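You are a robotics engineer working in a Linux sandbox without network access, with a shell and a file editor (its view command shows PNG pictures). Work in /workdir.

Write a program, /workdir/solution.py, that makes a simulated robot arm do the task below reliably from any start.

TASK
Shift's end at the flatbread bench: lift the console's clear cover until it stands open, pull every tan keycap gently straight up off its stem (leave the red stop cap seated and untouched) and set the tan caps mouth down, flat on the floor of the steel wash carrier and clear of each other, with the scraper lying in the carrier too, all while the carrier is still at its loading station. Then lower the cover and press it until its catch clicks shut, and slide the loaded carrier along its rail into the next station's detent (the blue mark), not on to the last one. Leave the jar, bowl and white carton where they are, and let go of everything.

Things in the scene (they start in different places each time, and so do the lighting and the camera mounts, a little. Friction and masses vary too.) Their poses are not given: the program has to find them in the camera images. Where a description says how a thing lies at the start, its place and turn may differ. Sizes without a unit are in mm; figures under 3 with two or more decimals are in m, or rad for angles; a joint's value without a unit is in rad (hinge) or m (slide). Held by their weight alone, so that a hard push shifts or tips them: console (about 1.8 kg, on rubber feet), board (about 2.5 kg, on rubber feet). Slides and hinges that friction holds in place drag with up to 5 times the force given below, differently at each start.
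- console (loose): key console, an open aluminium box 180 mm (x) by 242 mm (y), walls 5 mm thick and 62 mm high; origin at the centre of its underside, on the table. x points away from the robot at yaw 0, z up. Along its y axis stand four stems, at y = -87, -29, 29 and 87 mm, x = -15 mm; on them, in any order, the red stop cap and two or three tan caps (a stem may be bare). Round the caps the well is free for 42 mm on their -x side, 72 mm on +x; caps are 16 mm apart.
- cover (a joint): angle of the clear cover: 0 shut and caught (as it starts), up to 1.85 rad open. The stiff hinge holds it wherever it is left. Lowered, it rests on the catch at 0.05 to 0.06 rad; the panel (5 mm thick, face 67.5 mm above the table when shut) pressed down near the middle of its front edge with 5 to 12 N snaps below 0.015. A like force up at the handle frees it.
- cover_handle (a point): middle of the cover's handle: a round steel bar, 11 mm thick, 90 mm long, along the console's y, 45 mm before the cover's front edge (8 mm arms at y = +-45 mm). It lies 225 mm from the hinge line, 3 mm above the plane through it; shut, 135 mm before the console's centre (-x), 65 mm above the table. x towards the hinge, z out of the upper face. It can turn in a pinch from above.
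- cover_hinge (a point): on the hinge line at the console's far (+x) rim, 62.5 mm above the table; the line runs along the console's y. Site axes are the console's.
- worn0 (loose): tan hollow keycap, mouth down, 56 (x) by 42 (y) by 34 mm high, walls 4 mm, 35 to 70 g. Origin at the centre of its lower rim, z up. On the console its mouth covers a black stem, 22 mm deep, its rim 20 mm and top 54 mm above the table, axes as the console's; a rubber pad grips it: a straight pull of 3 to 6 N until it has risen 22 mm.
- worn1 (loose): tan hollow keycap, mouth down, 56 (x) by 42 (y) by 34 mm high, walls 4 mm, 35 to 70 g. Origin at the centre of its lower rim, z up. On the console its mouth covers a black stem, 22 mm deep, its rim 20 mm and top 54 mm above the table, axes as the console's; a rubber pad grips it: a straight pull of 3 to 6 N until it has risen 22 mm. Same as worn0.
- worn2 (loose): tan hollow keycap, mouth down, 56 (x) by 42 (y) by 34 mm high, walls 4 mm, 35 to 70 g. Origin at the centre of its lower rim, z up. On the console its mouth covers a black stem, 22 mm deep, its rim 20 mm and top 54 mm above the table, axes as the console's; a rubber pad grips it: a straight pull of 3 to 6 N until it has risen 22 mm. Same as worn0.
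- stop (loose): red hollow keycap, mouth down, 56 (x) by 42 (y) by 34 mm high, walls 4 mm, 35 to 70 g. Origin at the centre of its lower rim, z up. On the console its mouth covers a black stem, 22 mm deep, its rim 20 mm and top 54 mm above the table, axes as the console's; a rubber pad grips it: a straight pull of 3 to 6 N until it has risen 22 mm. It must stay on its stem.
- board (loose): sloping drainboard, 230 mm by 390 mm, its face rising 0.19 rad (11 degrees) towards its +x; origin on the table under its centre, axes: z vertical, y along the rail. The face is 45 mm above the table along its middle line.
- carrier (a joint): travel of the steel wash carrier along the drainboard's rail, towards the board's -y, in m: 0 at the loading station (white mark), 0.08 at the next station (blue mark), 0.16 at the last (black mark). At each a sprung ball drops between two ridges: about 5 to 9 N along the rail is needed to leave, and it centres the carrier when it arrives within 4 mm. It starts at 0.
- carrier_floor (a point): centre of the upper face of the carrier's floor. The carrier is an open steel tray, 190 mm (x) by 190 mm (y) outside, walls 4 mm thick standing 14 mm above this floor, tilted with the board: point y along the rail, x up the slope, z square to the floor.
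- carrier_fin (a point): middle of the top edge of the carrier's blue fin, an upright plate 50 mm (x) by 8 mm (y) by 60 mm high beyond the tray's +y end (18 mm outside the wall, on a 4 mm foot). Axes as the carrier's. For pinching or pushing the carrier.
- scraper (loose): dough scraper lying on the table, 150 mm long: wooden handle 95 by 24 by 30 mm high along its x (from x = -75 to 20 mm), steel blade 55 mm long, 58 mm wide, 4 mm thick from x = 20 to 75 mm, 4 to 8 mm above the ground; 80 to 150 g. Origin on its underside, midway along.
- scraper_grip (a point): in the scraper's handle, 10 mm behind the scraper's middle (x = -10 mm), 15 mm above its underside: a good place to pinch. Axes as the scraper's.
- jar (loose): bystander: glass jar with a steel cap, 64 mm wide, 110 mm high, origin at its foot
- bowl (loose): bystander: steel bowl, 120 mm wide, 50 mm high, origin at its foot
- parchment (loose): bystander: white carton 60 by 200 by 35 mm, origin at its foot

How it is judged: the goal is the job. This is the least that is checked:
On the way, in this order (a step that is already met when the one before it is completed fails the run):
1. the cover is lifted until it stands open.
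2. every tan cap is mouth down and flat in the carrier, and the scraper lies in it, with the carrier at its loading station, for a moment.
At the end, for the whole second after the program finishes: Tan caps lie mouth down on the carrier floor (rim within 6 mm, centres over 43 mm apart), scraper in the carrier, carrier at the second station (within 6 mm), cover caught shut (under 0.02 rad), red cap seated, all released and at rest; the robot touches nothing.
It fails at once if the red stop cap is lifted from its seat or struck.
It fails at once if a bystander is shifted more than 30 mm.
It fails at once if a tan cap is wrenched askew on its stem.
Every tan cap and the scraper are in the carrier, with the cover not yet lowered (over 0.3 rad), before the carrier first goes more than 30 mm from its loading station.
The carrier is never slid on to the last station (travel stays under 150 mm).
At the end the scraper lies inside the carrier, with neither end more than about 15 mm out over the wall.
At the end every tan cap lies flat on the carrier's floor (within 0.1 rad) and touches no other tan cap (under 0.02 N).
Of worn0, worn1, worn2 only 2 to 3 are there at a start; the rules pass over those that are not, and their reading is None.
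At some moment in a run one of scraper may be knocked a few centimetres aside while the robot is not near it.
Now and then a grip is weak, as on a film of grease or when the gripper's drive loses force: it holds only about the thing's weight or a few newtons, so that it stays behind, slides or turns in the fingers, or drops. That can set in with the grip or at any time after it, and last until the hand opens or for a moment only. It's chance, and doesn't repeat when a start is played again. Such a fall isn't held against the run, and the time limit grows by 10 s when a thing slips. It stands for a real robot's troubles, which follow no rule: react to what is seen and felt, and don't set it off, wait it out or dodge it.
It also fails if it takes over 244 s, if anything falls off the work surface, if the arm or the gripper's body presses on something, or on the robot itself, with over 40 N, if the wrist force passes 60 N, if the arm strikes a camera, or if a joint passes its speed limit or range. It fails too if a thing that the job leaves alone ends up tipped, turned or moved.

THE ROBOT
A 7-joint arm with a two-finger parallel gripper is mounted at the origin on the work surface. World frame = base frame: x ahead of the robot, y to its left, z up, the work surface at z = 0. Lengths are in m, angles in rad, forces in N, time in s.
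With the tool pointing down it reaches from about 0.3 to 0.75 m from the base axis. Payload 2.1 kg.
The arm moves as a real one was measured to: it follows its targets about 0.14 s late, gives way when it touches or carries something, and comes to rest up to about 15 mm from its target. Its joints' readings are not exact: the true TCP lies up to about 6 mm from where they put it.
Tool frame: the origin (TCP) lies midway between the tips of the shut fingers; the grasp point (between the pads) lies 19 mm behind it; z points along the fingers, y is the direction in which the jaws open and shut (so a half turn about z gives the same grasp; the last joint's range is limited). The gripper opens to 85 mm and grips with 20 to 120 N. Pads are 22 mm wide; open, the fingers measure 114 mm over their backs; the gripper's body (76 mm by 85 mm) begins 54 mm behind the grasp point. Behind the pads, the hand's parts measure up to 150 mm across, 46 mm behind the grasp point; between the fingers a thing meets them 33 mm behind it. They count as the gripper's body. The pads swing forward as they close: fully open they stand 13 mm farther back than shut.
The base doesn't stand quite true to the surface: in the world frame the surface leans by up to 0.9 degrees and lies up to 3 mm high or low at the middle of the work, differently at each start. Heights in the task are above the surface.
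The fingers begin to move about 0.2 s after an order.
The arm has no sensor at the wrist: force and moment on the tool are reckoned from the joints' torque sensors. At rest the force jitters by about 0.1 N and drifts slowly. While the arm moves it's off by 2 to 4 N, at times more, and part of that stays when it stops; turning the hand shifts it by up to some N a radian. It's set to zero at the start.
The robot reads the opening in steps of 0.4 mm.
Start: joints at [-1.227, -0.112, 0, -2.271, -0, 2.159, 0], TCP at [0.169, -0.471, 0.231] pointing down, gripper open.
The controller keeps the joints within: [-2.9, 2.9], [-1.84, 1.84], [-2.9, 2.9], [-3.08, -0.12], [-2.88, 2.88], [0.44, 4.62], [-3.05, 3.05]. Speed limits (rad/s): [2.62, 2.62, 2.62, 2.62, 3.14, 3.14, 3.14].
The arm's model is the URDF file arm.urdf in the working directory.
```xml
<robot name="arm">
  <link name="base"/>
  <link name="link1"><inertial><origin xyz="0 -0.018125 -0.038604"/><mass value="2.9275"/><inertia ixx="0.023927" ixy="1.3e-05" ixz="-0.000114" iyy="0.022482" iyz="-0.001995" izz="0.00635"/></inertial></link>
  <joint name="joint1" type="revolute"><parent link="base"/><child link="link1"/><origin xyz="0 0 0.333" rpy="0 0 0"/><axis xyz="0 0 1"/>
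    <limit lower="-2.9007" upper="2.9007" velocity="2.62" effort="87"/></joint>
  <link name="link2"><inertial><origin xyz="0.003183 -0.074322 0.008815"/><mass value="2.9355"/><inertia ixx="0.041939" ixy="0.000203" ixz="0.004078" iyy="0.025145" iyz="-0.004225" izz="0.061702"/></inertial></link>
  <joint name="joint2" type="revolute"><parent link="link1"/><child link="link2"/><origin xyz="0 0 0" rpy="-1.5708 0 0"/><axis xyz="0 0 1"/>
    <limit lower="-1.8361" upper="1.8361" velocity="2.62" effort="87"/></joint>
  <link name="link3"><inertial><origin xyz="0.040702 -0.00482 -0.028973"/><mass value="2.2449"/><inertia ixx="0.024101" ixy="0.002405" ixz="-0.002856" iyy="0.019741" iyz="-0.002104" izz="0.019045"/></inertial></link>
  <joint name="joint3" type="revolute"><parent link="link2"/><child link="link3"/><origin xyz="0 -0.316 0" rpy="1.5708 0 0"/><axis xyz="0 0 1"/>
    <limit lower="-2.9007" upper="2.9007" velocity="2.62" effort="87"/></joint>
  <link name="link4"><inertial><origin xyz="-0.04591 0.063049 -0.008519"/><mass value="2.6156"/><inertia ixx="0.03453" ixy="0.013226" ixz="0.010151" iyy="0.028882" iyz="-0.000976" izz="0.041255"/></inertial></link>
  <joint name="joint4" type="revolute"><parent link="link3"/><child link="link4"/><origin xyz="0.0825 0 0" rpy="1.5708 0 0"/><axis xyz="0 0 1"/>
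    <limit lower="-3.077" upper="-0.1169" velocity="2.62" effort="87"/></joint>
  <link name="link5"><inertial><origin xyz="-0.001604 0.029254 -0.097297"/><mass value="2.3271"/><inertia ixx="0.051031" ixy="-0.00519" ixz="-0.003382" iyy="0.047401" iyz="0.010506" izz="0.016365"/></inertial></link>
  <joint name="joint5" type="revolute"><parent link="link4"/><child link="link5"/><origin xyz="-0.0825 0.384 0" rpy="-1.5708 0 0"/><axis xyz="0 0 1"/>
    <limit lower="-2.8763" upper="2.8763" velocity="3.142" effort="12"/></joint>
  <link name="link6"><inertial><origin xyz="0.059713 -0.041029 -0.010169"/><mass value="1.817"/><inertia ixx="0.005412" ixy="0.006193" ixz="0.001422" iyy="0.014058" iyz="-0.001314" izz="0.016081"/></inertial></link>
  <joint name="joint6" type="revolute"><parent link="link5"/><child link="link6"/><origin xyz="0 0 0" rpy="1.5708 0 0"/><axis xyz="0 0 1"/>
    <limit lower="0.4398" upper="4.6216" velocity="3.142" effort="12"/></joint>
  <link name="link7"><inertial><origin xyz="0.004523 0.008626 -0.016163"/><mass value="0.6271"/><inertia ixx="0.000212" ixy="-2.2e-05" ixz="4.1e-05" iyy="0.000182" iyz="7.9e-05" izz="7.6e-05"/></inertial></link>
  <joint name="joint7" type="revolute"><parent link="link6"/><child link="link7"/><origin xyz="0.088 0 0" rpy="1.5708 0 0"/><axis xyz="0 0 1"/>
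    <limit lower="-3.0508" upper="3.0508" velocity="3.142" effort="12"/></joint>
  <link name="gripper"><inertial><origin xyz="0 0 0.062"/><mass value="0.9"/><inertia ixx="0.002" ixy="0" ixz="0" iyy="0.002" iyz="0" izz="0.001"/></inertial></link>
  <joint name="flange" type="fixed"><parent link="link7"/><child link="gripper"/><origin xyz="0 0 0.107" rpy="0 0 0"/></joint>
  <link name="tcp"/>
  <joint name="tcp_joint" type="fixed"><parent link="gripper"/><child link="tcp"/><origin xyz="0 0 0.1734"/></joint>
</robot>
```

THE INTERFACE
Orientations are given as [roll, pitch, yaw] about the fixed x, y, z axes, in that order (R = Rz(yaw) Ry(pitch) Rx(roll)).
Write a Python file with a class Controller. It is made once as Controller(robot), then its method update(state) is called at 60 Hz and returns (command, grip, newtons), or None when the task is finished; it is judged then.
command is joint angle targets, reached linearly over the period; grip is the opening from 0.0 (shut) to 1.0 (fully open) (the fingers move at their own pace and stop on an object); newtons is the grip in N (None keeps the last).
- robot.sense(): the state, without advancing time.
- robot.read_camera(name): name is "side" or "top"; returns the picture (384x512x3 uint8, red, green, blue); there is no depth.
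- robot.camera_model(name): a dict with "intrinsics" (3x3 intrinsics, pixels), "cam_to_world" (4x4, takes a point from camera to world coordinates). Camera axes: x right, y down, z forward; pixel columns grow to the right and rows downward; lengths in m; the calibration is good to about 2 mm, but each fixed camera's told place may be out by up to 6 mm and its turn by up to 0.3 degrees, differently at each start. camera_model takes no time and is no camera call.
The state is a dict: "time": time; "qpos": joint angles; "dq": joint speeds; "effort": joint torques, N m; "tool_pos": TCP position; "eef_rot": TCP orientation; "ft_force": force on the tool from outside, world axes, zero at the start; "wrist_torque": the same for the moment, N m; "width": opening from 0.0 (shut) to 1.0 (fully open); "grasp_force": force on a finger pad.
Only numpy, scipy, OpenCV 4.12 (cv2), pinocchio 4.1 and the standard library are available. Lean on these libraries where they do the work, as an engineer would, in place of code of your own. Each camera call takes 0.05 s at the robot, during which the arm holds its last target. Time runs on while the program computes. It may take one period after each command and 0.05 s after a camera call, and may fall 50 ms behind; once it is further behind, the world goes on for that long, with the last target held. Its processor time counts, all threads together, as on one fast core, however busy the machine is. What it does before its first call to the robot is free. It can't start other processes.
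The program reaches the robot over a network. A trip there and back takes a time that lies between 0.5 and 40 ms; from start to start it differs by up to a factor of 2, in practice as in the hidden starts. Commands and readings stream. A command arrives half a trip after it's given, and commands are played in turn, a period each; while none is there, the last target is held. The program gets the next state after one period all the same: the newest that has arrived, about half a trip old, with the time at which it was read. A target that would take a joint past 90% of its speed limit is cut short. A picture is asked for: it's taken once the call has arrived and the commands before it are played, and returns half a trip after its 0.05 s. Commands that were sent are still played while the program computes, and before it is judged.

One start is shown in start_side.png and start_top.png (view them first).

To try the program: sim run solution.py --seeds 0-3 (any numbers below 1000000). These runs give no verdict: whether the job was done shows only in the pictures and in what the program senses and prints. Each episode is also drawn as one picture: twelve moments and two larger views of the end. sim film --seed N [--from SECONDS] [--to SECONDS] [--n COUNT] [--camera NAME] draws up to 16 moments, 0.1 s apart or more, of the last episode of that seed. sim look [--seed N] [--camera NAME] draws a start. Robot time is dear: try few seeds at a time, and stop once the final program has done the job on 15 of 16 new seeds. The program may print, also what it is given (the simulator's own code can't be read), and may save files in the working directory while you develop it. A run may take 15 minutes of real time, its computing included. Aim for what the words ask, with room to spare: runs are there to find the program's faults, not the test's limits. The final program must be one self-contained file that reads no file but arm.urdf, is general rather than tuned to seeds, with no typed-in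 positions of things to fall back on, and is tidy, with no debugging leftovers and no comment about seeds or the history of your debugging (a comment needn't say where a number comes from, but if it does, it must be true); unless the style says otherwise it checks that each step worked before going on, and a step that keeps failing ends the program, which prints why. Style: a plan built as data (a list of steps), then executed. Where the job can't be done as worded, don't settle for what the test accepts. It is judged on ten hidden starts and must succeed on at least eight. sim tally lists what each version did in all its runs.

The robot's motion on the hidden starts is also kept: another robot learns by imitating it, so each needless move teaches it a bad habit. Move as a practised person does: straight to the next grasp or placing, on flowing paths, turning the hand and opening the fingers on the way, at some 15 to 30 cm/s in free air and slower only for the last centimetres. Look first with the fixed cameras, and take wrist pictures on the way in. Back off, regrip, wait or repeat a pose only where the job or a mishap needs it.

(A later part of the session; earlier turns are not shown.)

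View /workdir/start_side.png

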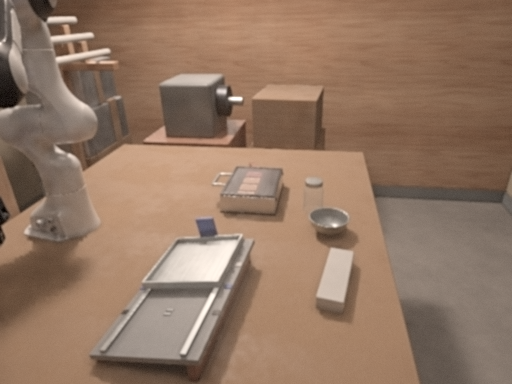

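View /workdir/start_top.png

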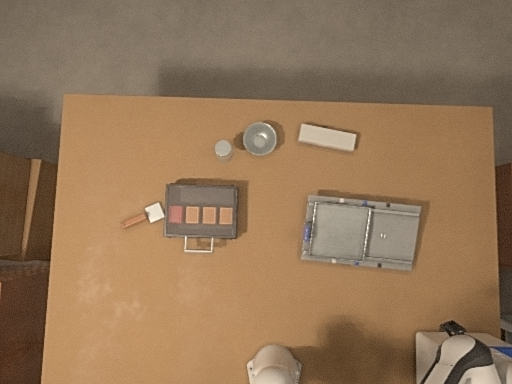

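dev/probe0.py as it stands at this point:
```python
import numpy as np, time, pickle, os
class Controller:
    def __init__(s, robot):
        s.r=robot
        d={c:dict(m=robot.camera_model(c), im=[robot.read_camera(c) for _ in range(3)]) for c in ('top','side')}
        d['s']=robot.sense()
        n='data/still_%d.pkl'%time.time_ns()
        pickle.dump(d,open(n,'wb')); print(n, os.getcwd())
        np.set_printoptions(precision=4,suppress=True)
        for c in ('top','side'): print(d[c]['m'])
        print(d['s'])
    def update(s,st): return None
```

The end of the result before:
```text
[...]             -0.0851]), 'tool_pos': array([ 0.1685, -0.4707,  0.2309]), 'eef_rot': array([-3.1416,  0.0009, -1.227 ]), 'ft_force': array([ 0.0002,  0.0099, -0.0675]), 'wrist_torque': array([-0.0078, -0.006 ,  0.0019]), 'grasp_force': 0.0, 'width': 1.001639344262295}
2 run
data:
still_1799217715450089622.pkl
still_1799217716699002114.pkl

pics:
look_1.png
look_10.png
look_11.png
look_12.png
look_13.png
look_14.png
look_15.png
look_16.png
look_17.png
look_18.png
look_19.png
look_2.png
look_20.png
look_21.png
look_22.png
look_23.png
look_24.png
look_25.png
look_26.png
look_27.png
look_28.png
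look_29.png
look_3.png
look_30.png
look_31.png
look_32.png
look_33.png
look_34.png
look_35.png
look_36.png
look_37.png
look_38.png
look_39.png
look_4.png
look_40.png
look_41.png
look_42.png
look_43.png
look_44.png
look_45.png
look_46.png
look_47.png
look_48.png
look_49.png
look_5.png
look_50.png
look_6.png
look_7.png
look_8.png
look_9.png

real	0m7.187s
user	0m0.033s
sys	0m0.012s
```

```bash
cd /workdir; rm pics/look_*; sed -i '/np.set_print/,/print(d\[.s.\])/d' dev/probe0.py; rm data/*; sim run dev/probe0.py --seeds 0-23 > /tmp/o.txt; python3 - <<'E'
import re,os
t=open('/tmp/o.txt').read()
for s,f in re.findall(r'seed (\d+):.*?(data/still_\d+.pkl)',t,re.S): os.rename(f,f'data/s{s}.pkl')
import pickle,cv2,numpy as np
ims=[]
for s in range(24):
    d=pickle.load(open(f'data/s{s}.pkl','rb'))
    im=np.mean(d['top']['im'],0).astype(np.uint8)[100:290,100:450,::-1]
    ims.append(cv2.resize(im,None,fx=1.5,fy=1.5,interpolation=cv2.INTER_CUBIC))
    if s<6: print(np.std(np.array(d['top']['im'],float),0,ddof=1).mean(),np.std(np.array(d['side']['im'],float),0,ddof=1).mean())
cv2.imwrite('/tmp/a.png',np.vstack([np.hstack(ims[r*4:r*4+4]) for r in range(6)]))
E
```

View /tmp/a.png

```text
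2.5779220241729153 1.4758122725411456
2.5528542542078774 1.3717026951148898
2.9027257367645714 1.3367265227162517
2.570856252205417 1.3443433003567347
2.513686417389405 1.4412860466983055
2.909396106957496 1.3880267715429213
```

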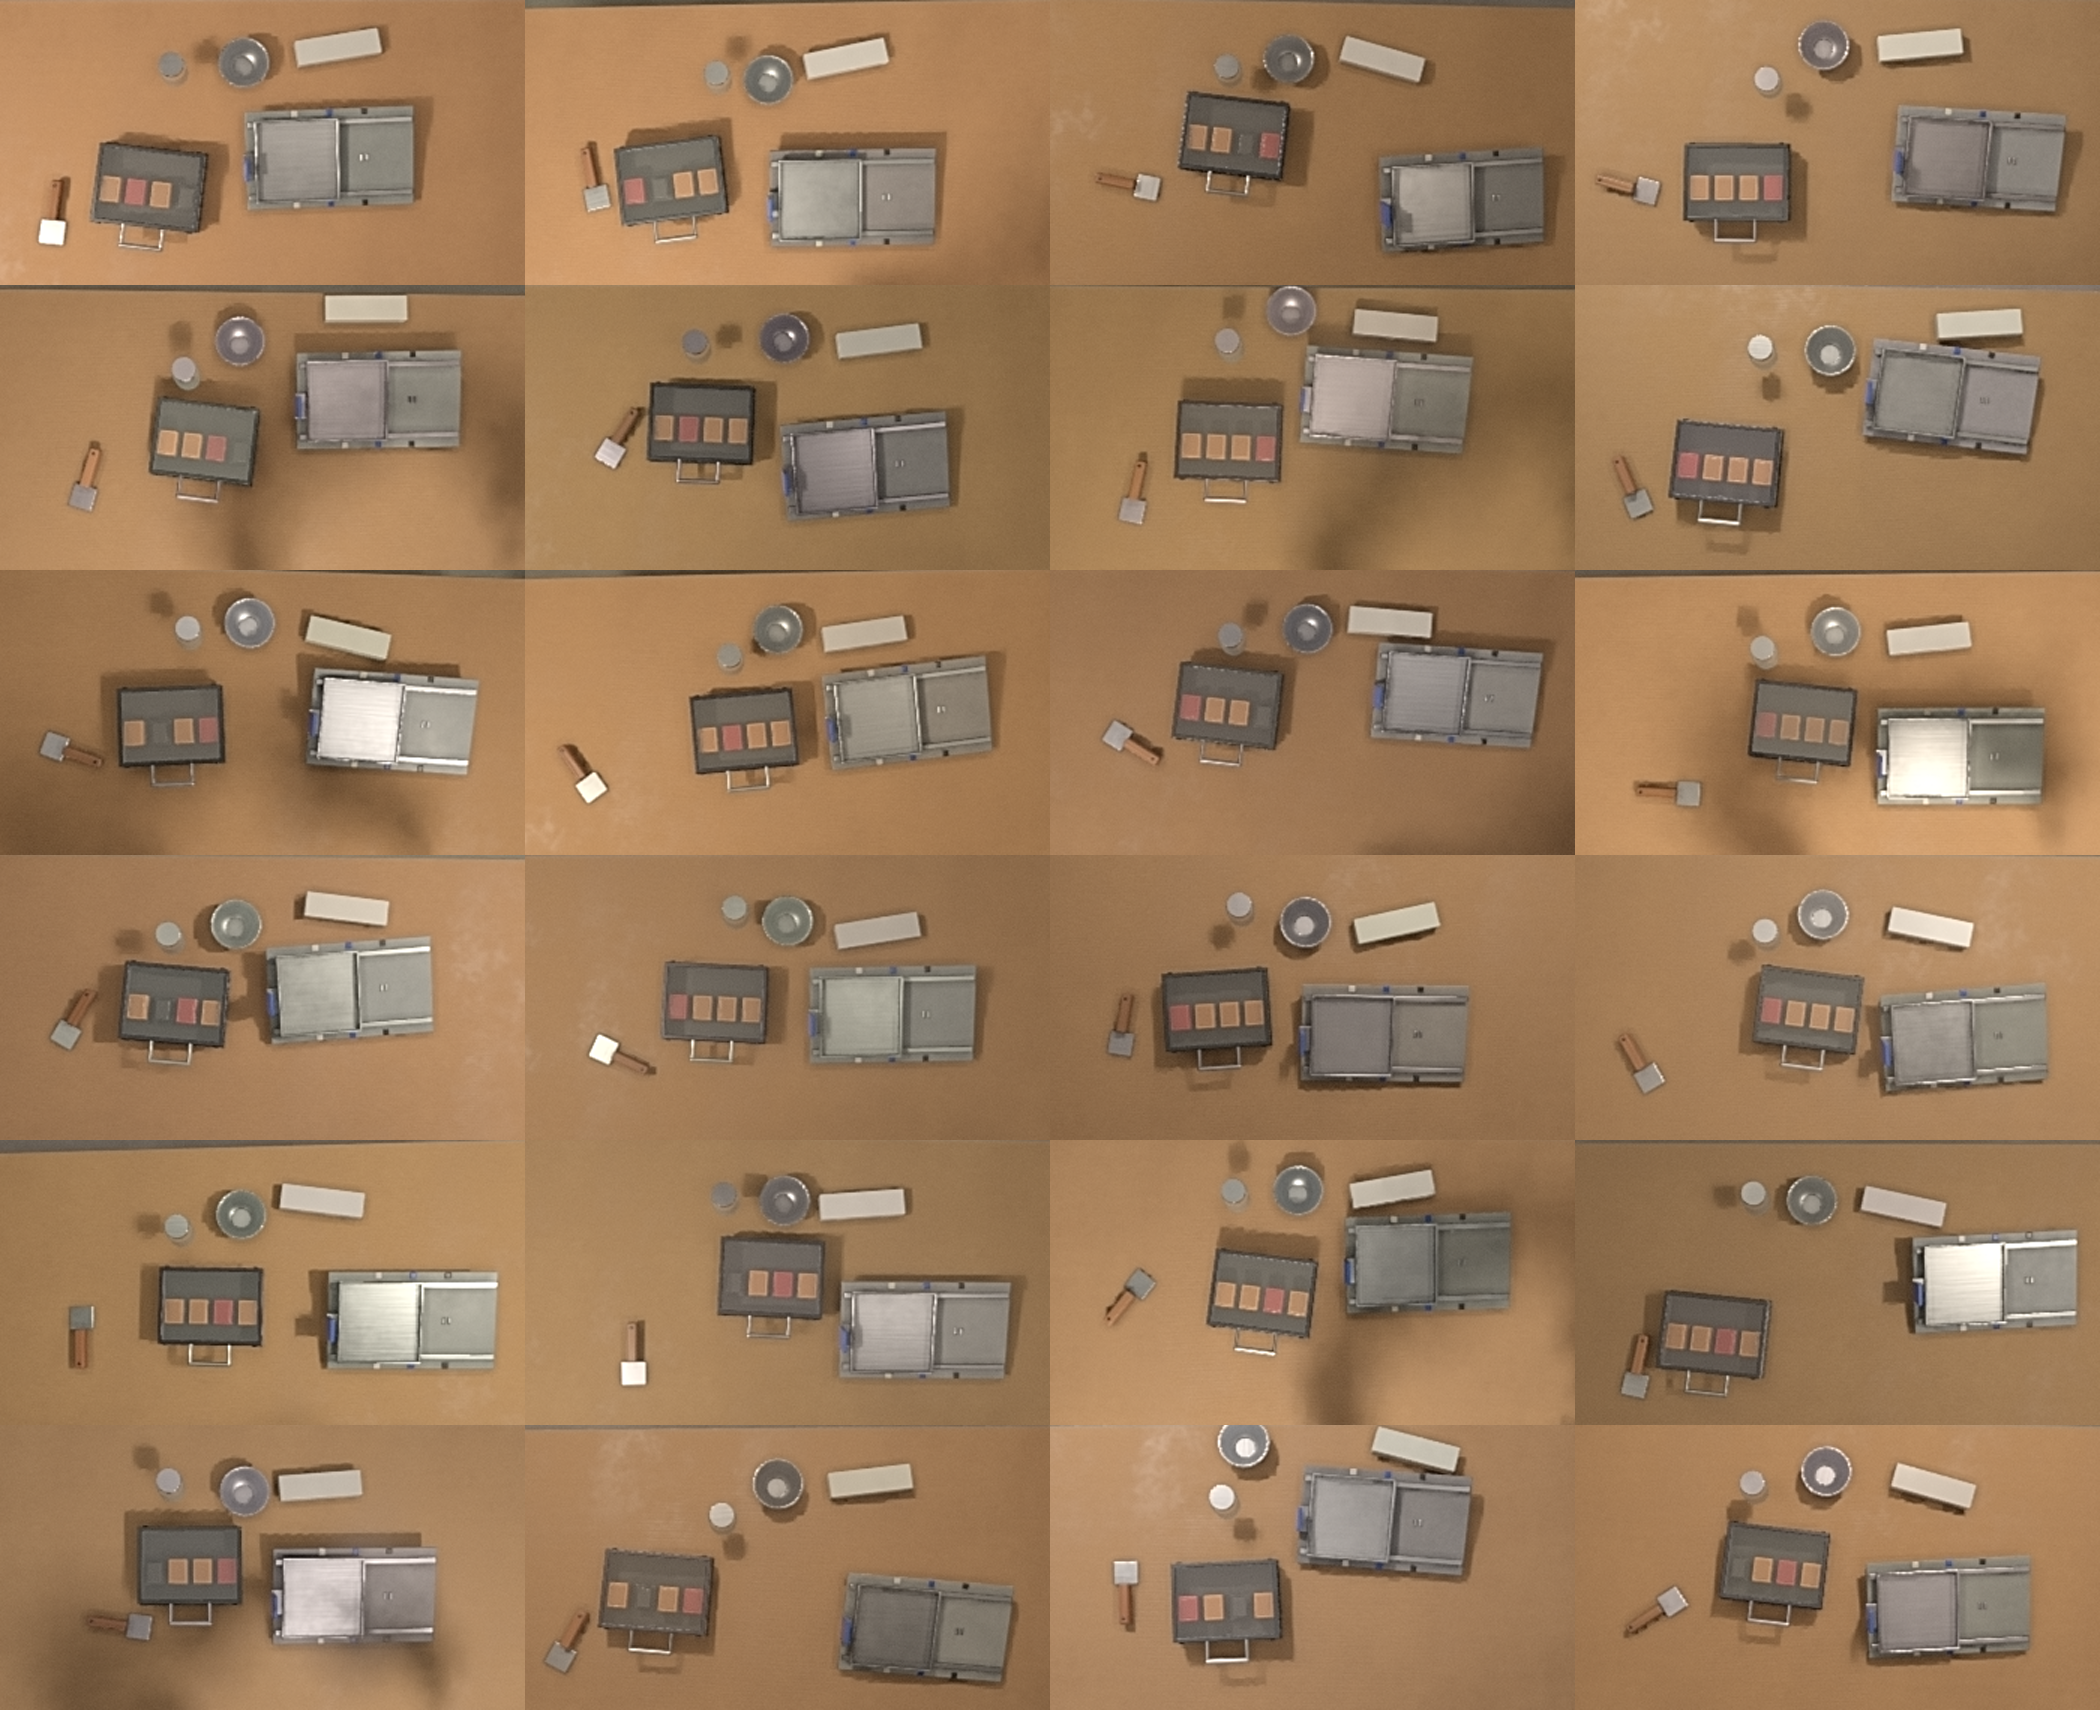

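```bash
cd /workdir; cat > dev/probe1.py <<'E'
import numpy as np, time, pickle, pinocchio as pin
from scipy.spatial.transform import Rotation as Rot
M=pin.buildModelFromUrdf('arm.urdf');D=M.createData();F=M.getFrameId('tcp')
def fk(q):
    pin.framesForwardKinematics(M,D,q);T=D.oMf[F];return T.translation.copy(),T.rotation.copy()
def ik(q,p,R):
    q=q.copy()
    for i in range(4):
        pp,RR=fk(q);J=pin.computeFrameJacobian(M,D,q,F,pin.LOCAL_WORLD_ALIGNED)
        e=np.r_[p-pp,pin.log3(R@RR.T)]
        Ji=J.T@np.linalg.inv(J@J.T+1e-5*np.eye(6))
        n=np.zeros(7);n[2]=-0.02*q[2]
        q+=Ji@e+n-Ji@J@n
    return q
def down(yaw): return Rot.from_euler('xyz',[np.pi,0,yaw]).as_matrix()
class Controller:
    def __init__(s, robot):
        s.r=robot;s.log=[];s.pics=[];s.g=s.run();s.grip=1.
        s.q=robot.sense()['qpos'].copy();s.p,R=fk(s.q);s.yaw=-1.227
    def mv(s,p,yaw,T):
        p0,y0=s.p,s.yaw;n=int(T*60)
        for i in range(1,n+1):
            u=i/n;u=u**3*(10-15*u+6*u*u)
            s.p=p0+(np.array(p)-p0)*u;s.yaw=y0+(yaw-y0)*u
            s.q=ik(s.q,s.p,down(s.yaw));yield
    def wait(s,T):
        for i in range(int(T*60)): yield
    def pic(s):
        s.pics.append(dict(st=s.r.sense(),**{c:s.r.read_camera(c) for c in('top','side')}))
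    def run(s):
        s.pic()
        yield from s.mv([.37,.28,.15],-np.pi/2,4);yield from s.wait(1);s.pic()
        s.grip=.4;yield from s.wait(1);s.pic()
        s.grip=0;yield from s.wait(1);s.pic();s.grip=.85
        yield from s.mv([.48,.28,.10],-np.pi/2,1.2);yield from s.wait(1);s.pic()
        for d in ([.02,0,0],[-.02,0,0],[0,.02,0],[0,-.02,0],[0,0,.02],[0,0,-.02]):
            yield from s.mv(s.p+d,s.yaw,1.2);yield from s.wait(.3)
        yield from s.mv([.5,.2,.17],-np.pi/2,1.)
        yield from s.mv([.55,-.2,.15],-np.pi/2,2.2);yield from s.wait(1);s.pic()
        yield from s.mv([.45,.45,.12],0,3.2);yield from s.wait(1);s.pic()
        pickle.dump(dict(log=s.log,pics=s.pics,cams={c:s.r.camera_model(c) for c in('top','side')}),open('data/motion.pkl','wb'))
    def update(s,st):
        s.log.append(dict(st,qc=s.q.copy(),pc=s.p.copy(),g=s.grip,yaw=s.yaw))
        try: next(s.g)
        except StopIteration: return None
        return s.q,s.grip,20
E
sim run dev/probe1.py --seeds 3
cat > dev/plot.py <<'E'
import cv2,numpy as np
def plot(t,panels,fn,W=1800,H=230):
    out=[]
    cols=[(0,0,220),(0,150,0),(220,0,0),(0,150,200),(200,0,200),(150,150,0),(0,0,0)]
    t=np.asarray(t)
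    for name,y in panels:
        y=np.asarray(y,float).reshape(len(t),-1);im=np.full((H,W,3),255,np.uint8)
        lo,hi=np.nanmin(y),np.nanmax(y);hi+=1e-9
        X=lambda v:60+(v-t[0])/(t[-1]-t[0])*(W-70);Y=lambda v:H-15-(v-lo)/(hi-lo)*(H-30)
        st=10**np.floor(np.log10((hi-lo)/2));st*=2 if (hi-lo)/st>10 else 1
        for v in np.arange(np.ceil(lo/st)*st,hi,st):
            cv2.line(im,(60,int(Y(v))),(W,int(Y(v))),(225,)*3);cv2.putText(im,'%.4g'%(round(v,9)),(2,int(Y(v))+4),0,.4,(0,0,0))
        for v in np.arange(np.ceil(t[0]),t[-1],1 if t[-1]-t[0]<45 else 2):
            cv2.line(im,(int(X(v)),0),(int(X(v)),H),(225,)*3);cv2.putText(im,'%d'%v,(int(X(v)),H-2),0,.4,(0,0,0))
        for k in range(y.shape[1]): cv2.polylines(im,[(np.c_[X(t),Y(y[:,k])]*16).astype(np.int32)],False,cols[k%7],1,cv2.LINE_AA,4)
        cv2.putText(im,name,(70,14),0,.55,(0,0,0));out.append(im)
    cv2.imwrite(fn,np.vstack(out))
E
python3 - <<'E'
import sys;sys.path.insert(0,'dev')
from plot import *;import pickle
d=pickle.load(open('data/motion.pkl','rb'));L=d['log'];g=lambda k:np.array([l[k] for l in L])
t=g('time')
er=g('eef_rot').copy();er[:,0]=(er[:,0])%(2*np.pi)-np.pi;er[:,2]-=g('yaw')
plot(t,[('pos',g('tool_pos')),('err mm',np.clip(1000*(g('tool_pos')-g('pc')),-20,20)),('rot err',np.clip(er,-.08,.08)),('qerr',np.clip(g('qpos')-g('qc'),-.06,.06)),('F',g('ft_force')),('T',g('wrist_torque')),('w',np.c_[g('width'),g('g')])],'/tmp/a.png')
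P=d['pics'][1:]
cv2.imwrite('/tmp/b.png',np.vstack([np.hstack([cv2.resize(p[c][...,::-1],None,fx=1.2,fy=1.2) for p in P[k:k+3]]) for k in (0,3) for c in ('top','side')]))
E
```

View /tmp/a.png

View /tmp/b.png

```text
seed 3: ran (28.77 s)
  peaks (forces smoothed over 0.04 s; joint_speed as a share of its limit): {'wrist_N': 1.14, 'joint_speed': 0.4}
seed 3 drawn, picture: /workdir/pics/film_27_3.png
1 run
```

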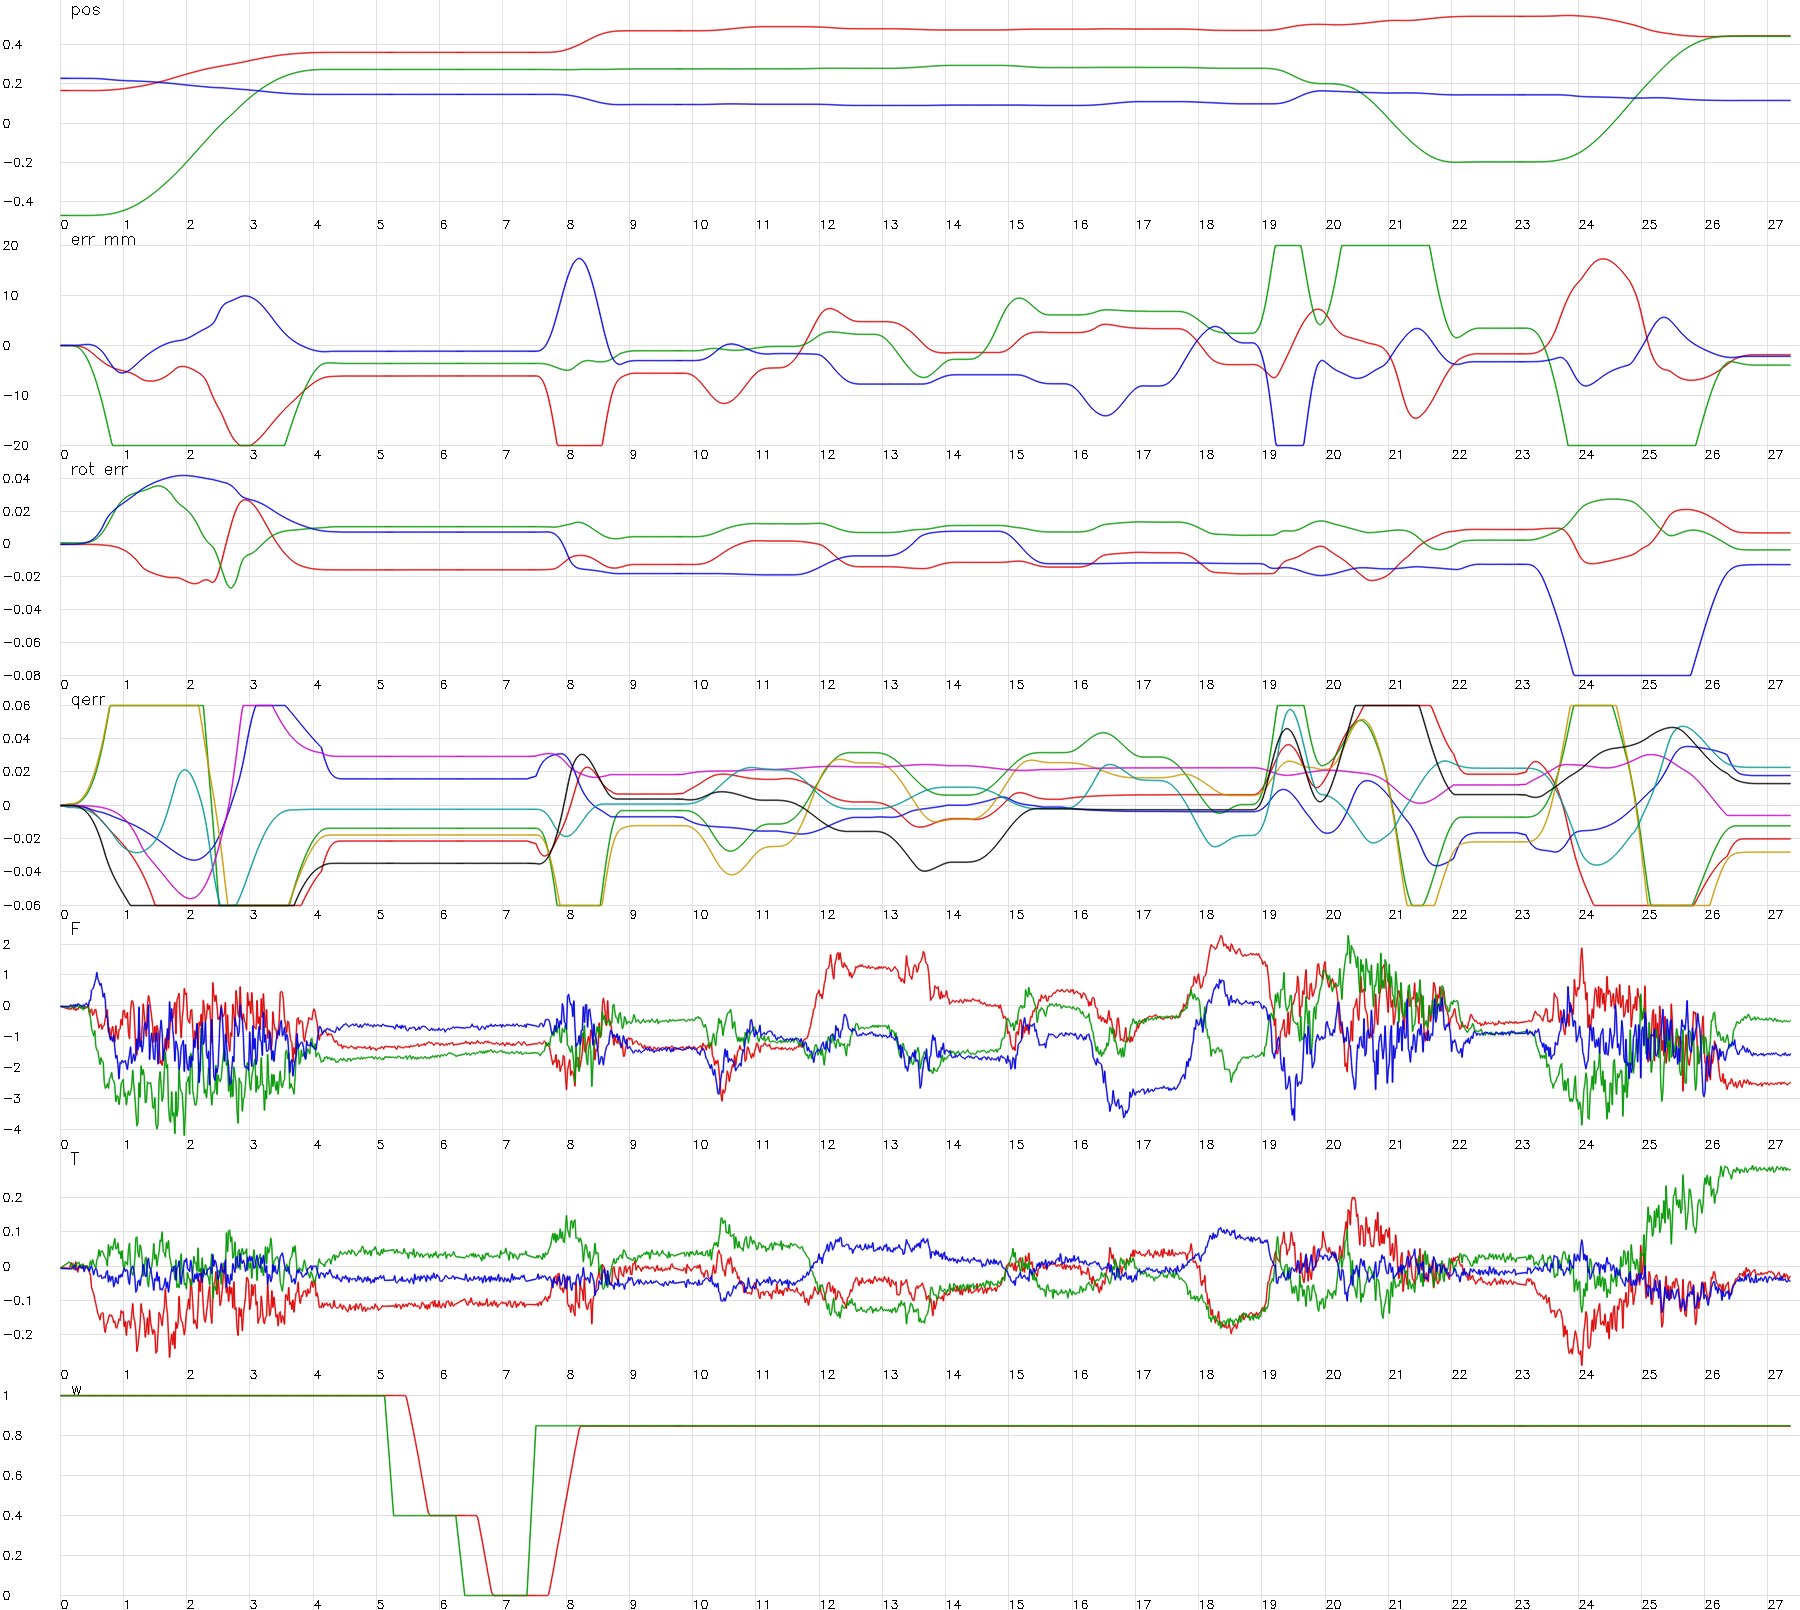

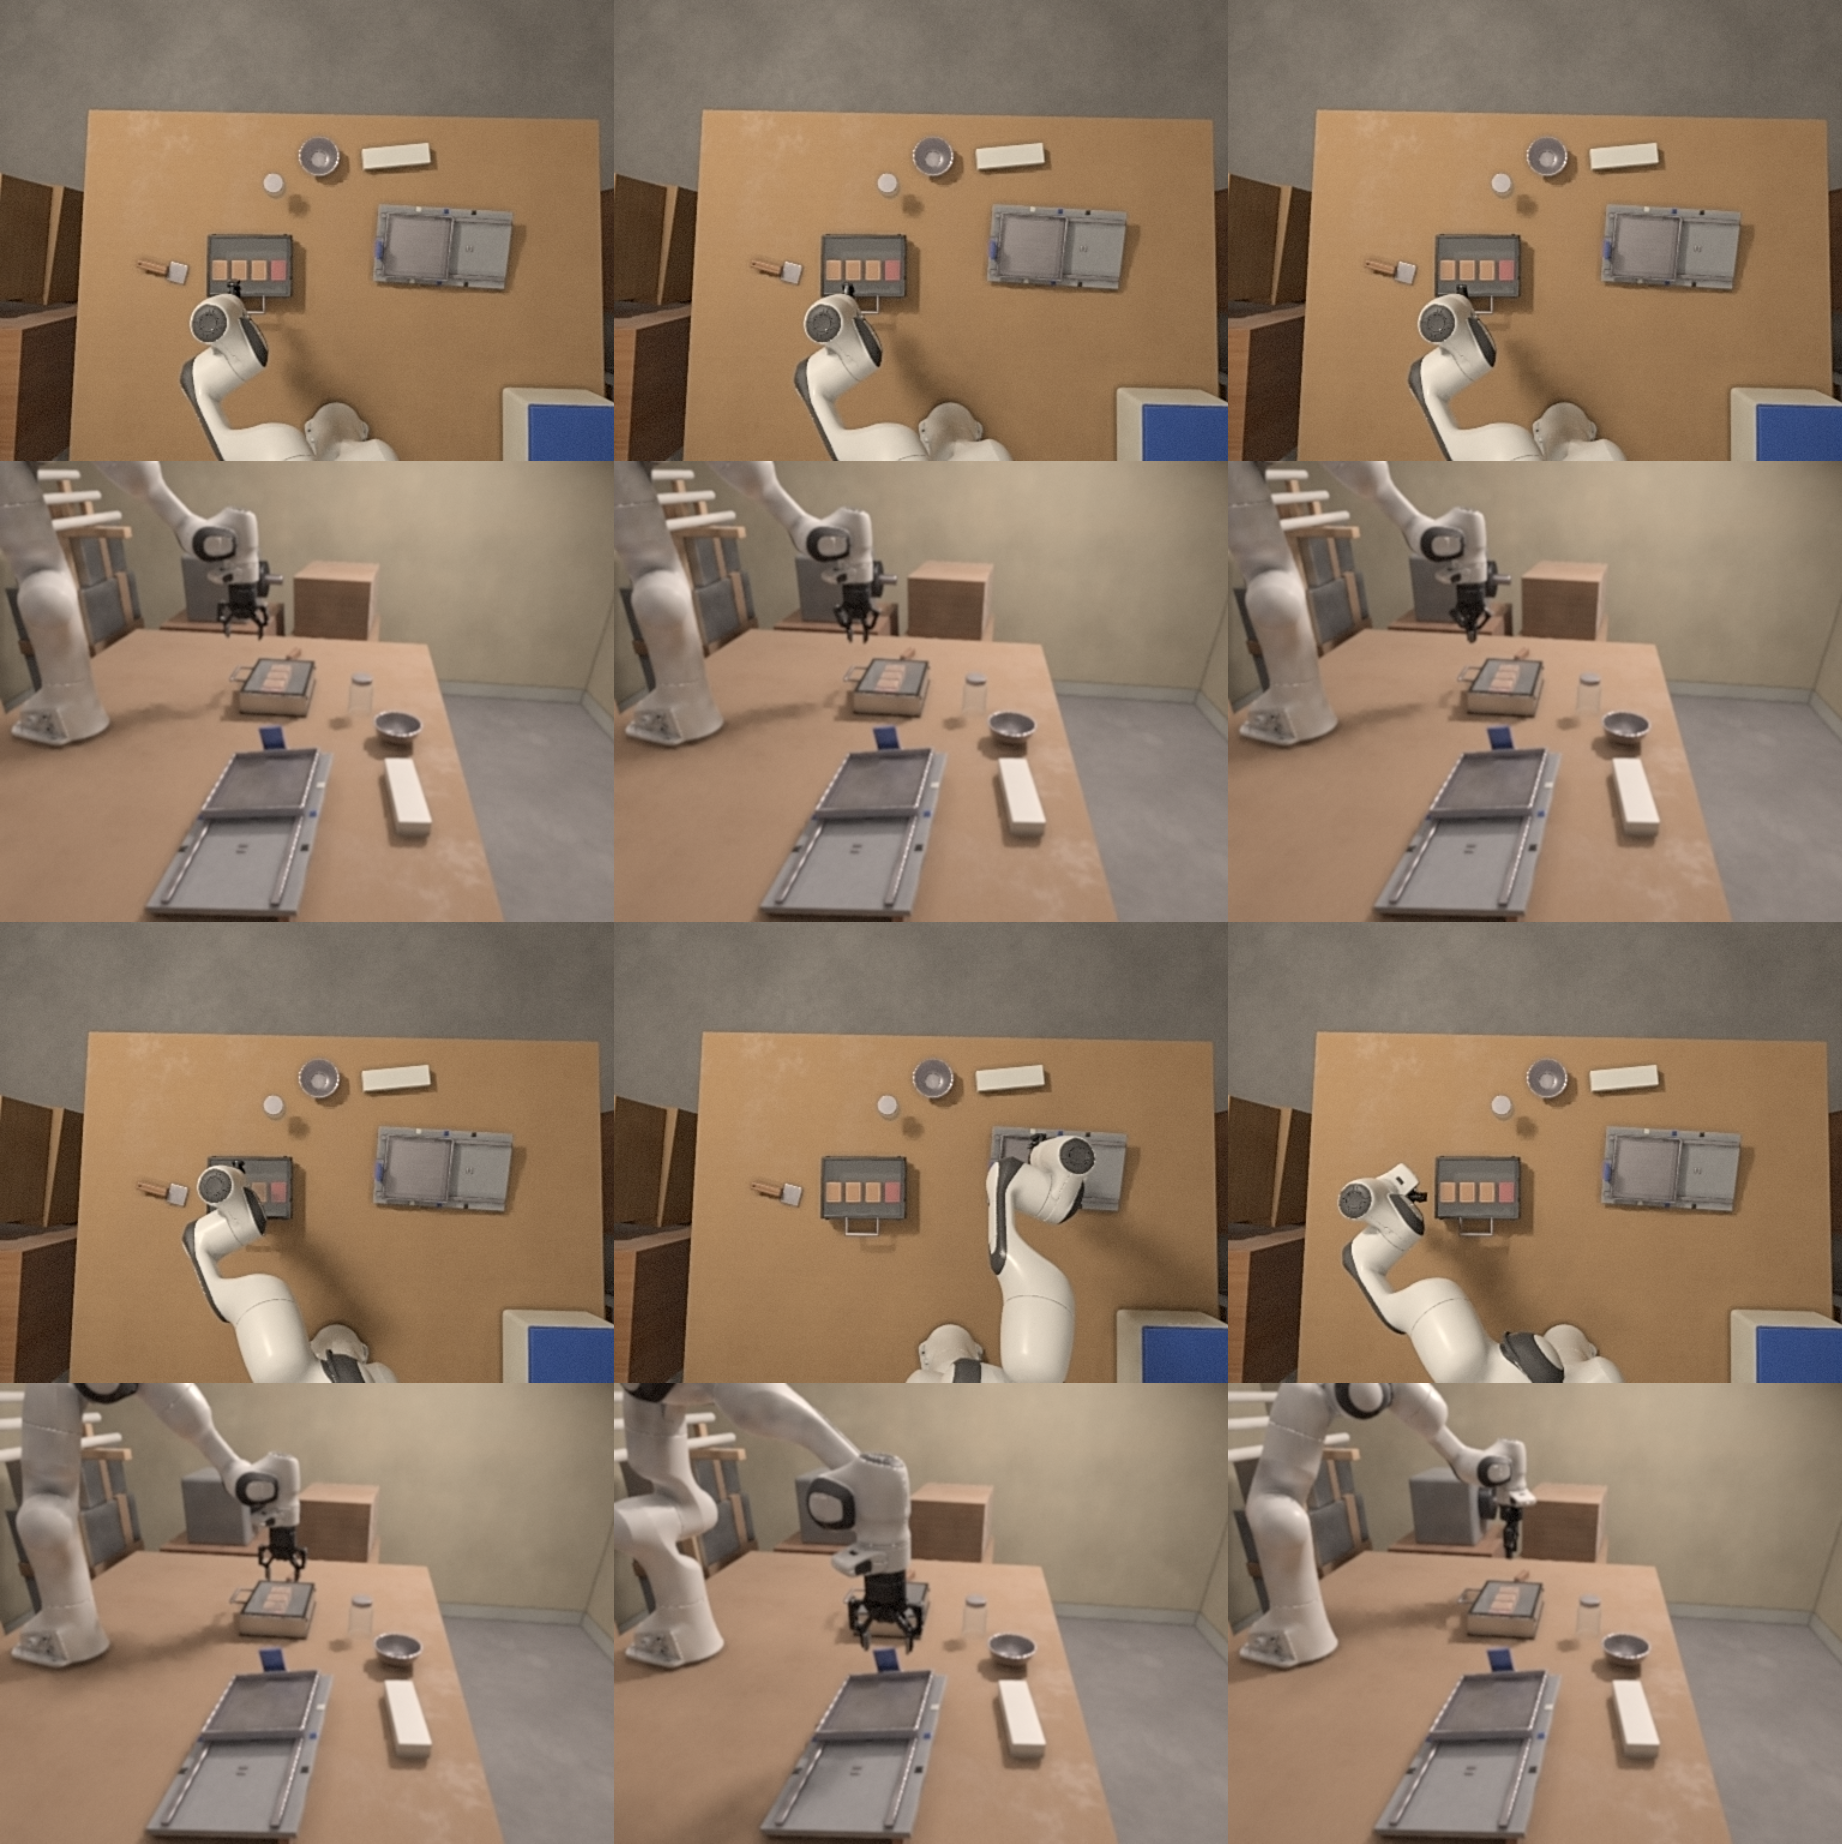

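```bash
cd /workdir; cat > dev/ident.py <<'E'
import sys;sys.path.insert(0,'dev')
from plot import *;import pickle,pinocchio as pin
from scipy.signal import savgol_filter
from scipy.optimize import least_squares
np.set_printoptions(precision=3,suppress=True,linewidth=150)
M=pin.buildModelFromUrdf('arm.urdf');D=M.createData();F=M.getFrameId('tcp');FG=M.getFrameId('gripper')
d=pickle.load(open('data/motion.pkl','rb'));L=d['log'];g=lambda k:np.array([l[k] for l in L])
t=g('time');print(np.unique(np.round(np.diff(t),4),return_counts=True))
q=g('qpos');dq=g('dq');qc=g('qc');ef=g('effort')
dqs=savgol_filter(dq,7,2,axis=0);ddq=savgol_filter(dq,9,2,deriv=1,delta=1/60,axis=0)
inert=np.array([pin.rnea(M,D,a,b,c)-pin.rnea(M,D,a,0*b,0*c) for a,b,c in zip(q,dqs,ddq)])
for fr in (F,FG):
  J=np.array([pin.computeFrameJacobian(M,D,a,fr,pin.LOCAL_WORLD_ALIGNED) for a in q])
  A=np.einsum('nki,nkj->nij',J[:,:3],J[:,:3]);B=np.einsum('nki,nkj->nij',J[:,3:],J[:,3:])
  mv=lambda A,x:np.einsum('nij,nj->ni',A,x)
  def tau(x):
    dl,kx,kr,dx,dr=x[:5];Kq=np.array([40,30,50,25,35,25,10.]);Dq=x[5:12]
    e=np.array([np.interp(t-dl,t,qc[:,j]) for j in range(7)]).T-q
    return Kq*e+kx*mv(A,e)+kr*mv(B,e)-Dq*dqs-dx*mv(A,dqs)-dr*mv(B,dqs)-x[26]*inert-x[27:34]*ddq
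  m=np.abs(dqs)>0.01
  def res(x): return ((tau(x)-x[12:19]*np.sign(dqs)-x[19:26])*m).ravel()
  x=least_squares(res,np.r_[.03,400,15,37,2,4,6,5,5,3,2,1,np.ones(7)*.5,np.zeros(7),1,np.zeros(7)],loss='soft_l1',f_scale=.1).x
  print(x[:5],'\nD',x[5:12],'\nfr',x[12:19],'\nbias',x[19:26],x[26:],np.sqrt((res(x).reshape(-1,7)**2).sum(0)/m.sum(0)))
T=tau(x)
plot(t,[(f'j{j+1}',np.c_[T[:,j],np.tanh(dqs[:,j]/.01)*x[12+j]+x[19+j]]) for j in range(7)],'/tmp/a.png',H=170)
E
python3 dev/ident.py
```

View /tmp/a.png

```text
(array([0.017, 0.017, 0.142]), array([ 532, 1058,    6]))
[  0.032 141.318   4.888   9.27    0.663] 
D [5.181 5.066 4.957 5.365 3.513 3.043 0.981] 
fr [0.637 0.795 0.587 0.766 0.973 0.459 0.253] 
bias [-0.05  -0.681 -0.221  0.247  0.128  0.036  0.091] [ 0.409  0.014  0.314  0.264  0.364 -0.024  0.074  0.007] [0.158 0.164 0.205 0.132 0.119 0.168 0.033]
[  0.021 324.36    9.651  31.453   1.426] 
D [5.256 6.075 5.703 5.726 3.805 2.776 1.083] 
fr [0.851 1.314 0.622 0.803 0.941 0.441 0.31 ] 
bias [ 0.165 -1.136  0.048  0.524 -0.043  0.07   0.087] [0.81  0.1   0.48  0.317 0.292 0.1   0.111 0.034] [0.185 0.148 0.167 0.068 0.058 0.032 0.018]
```

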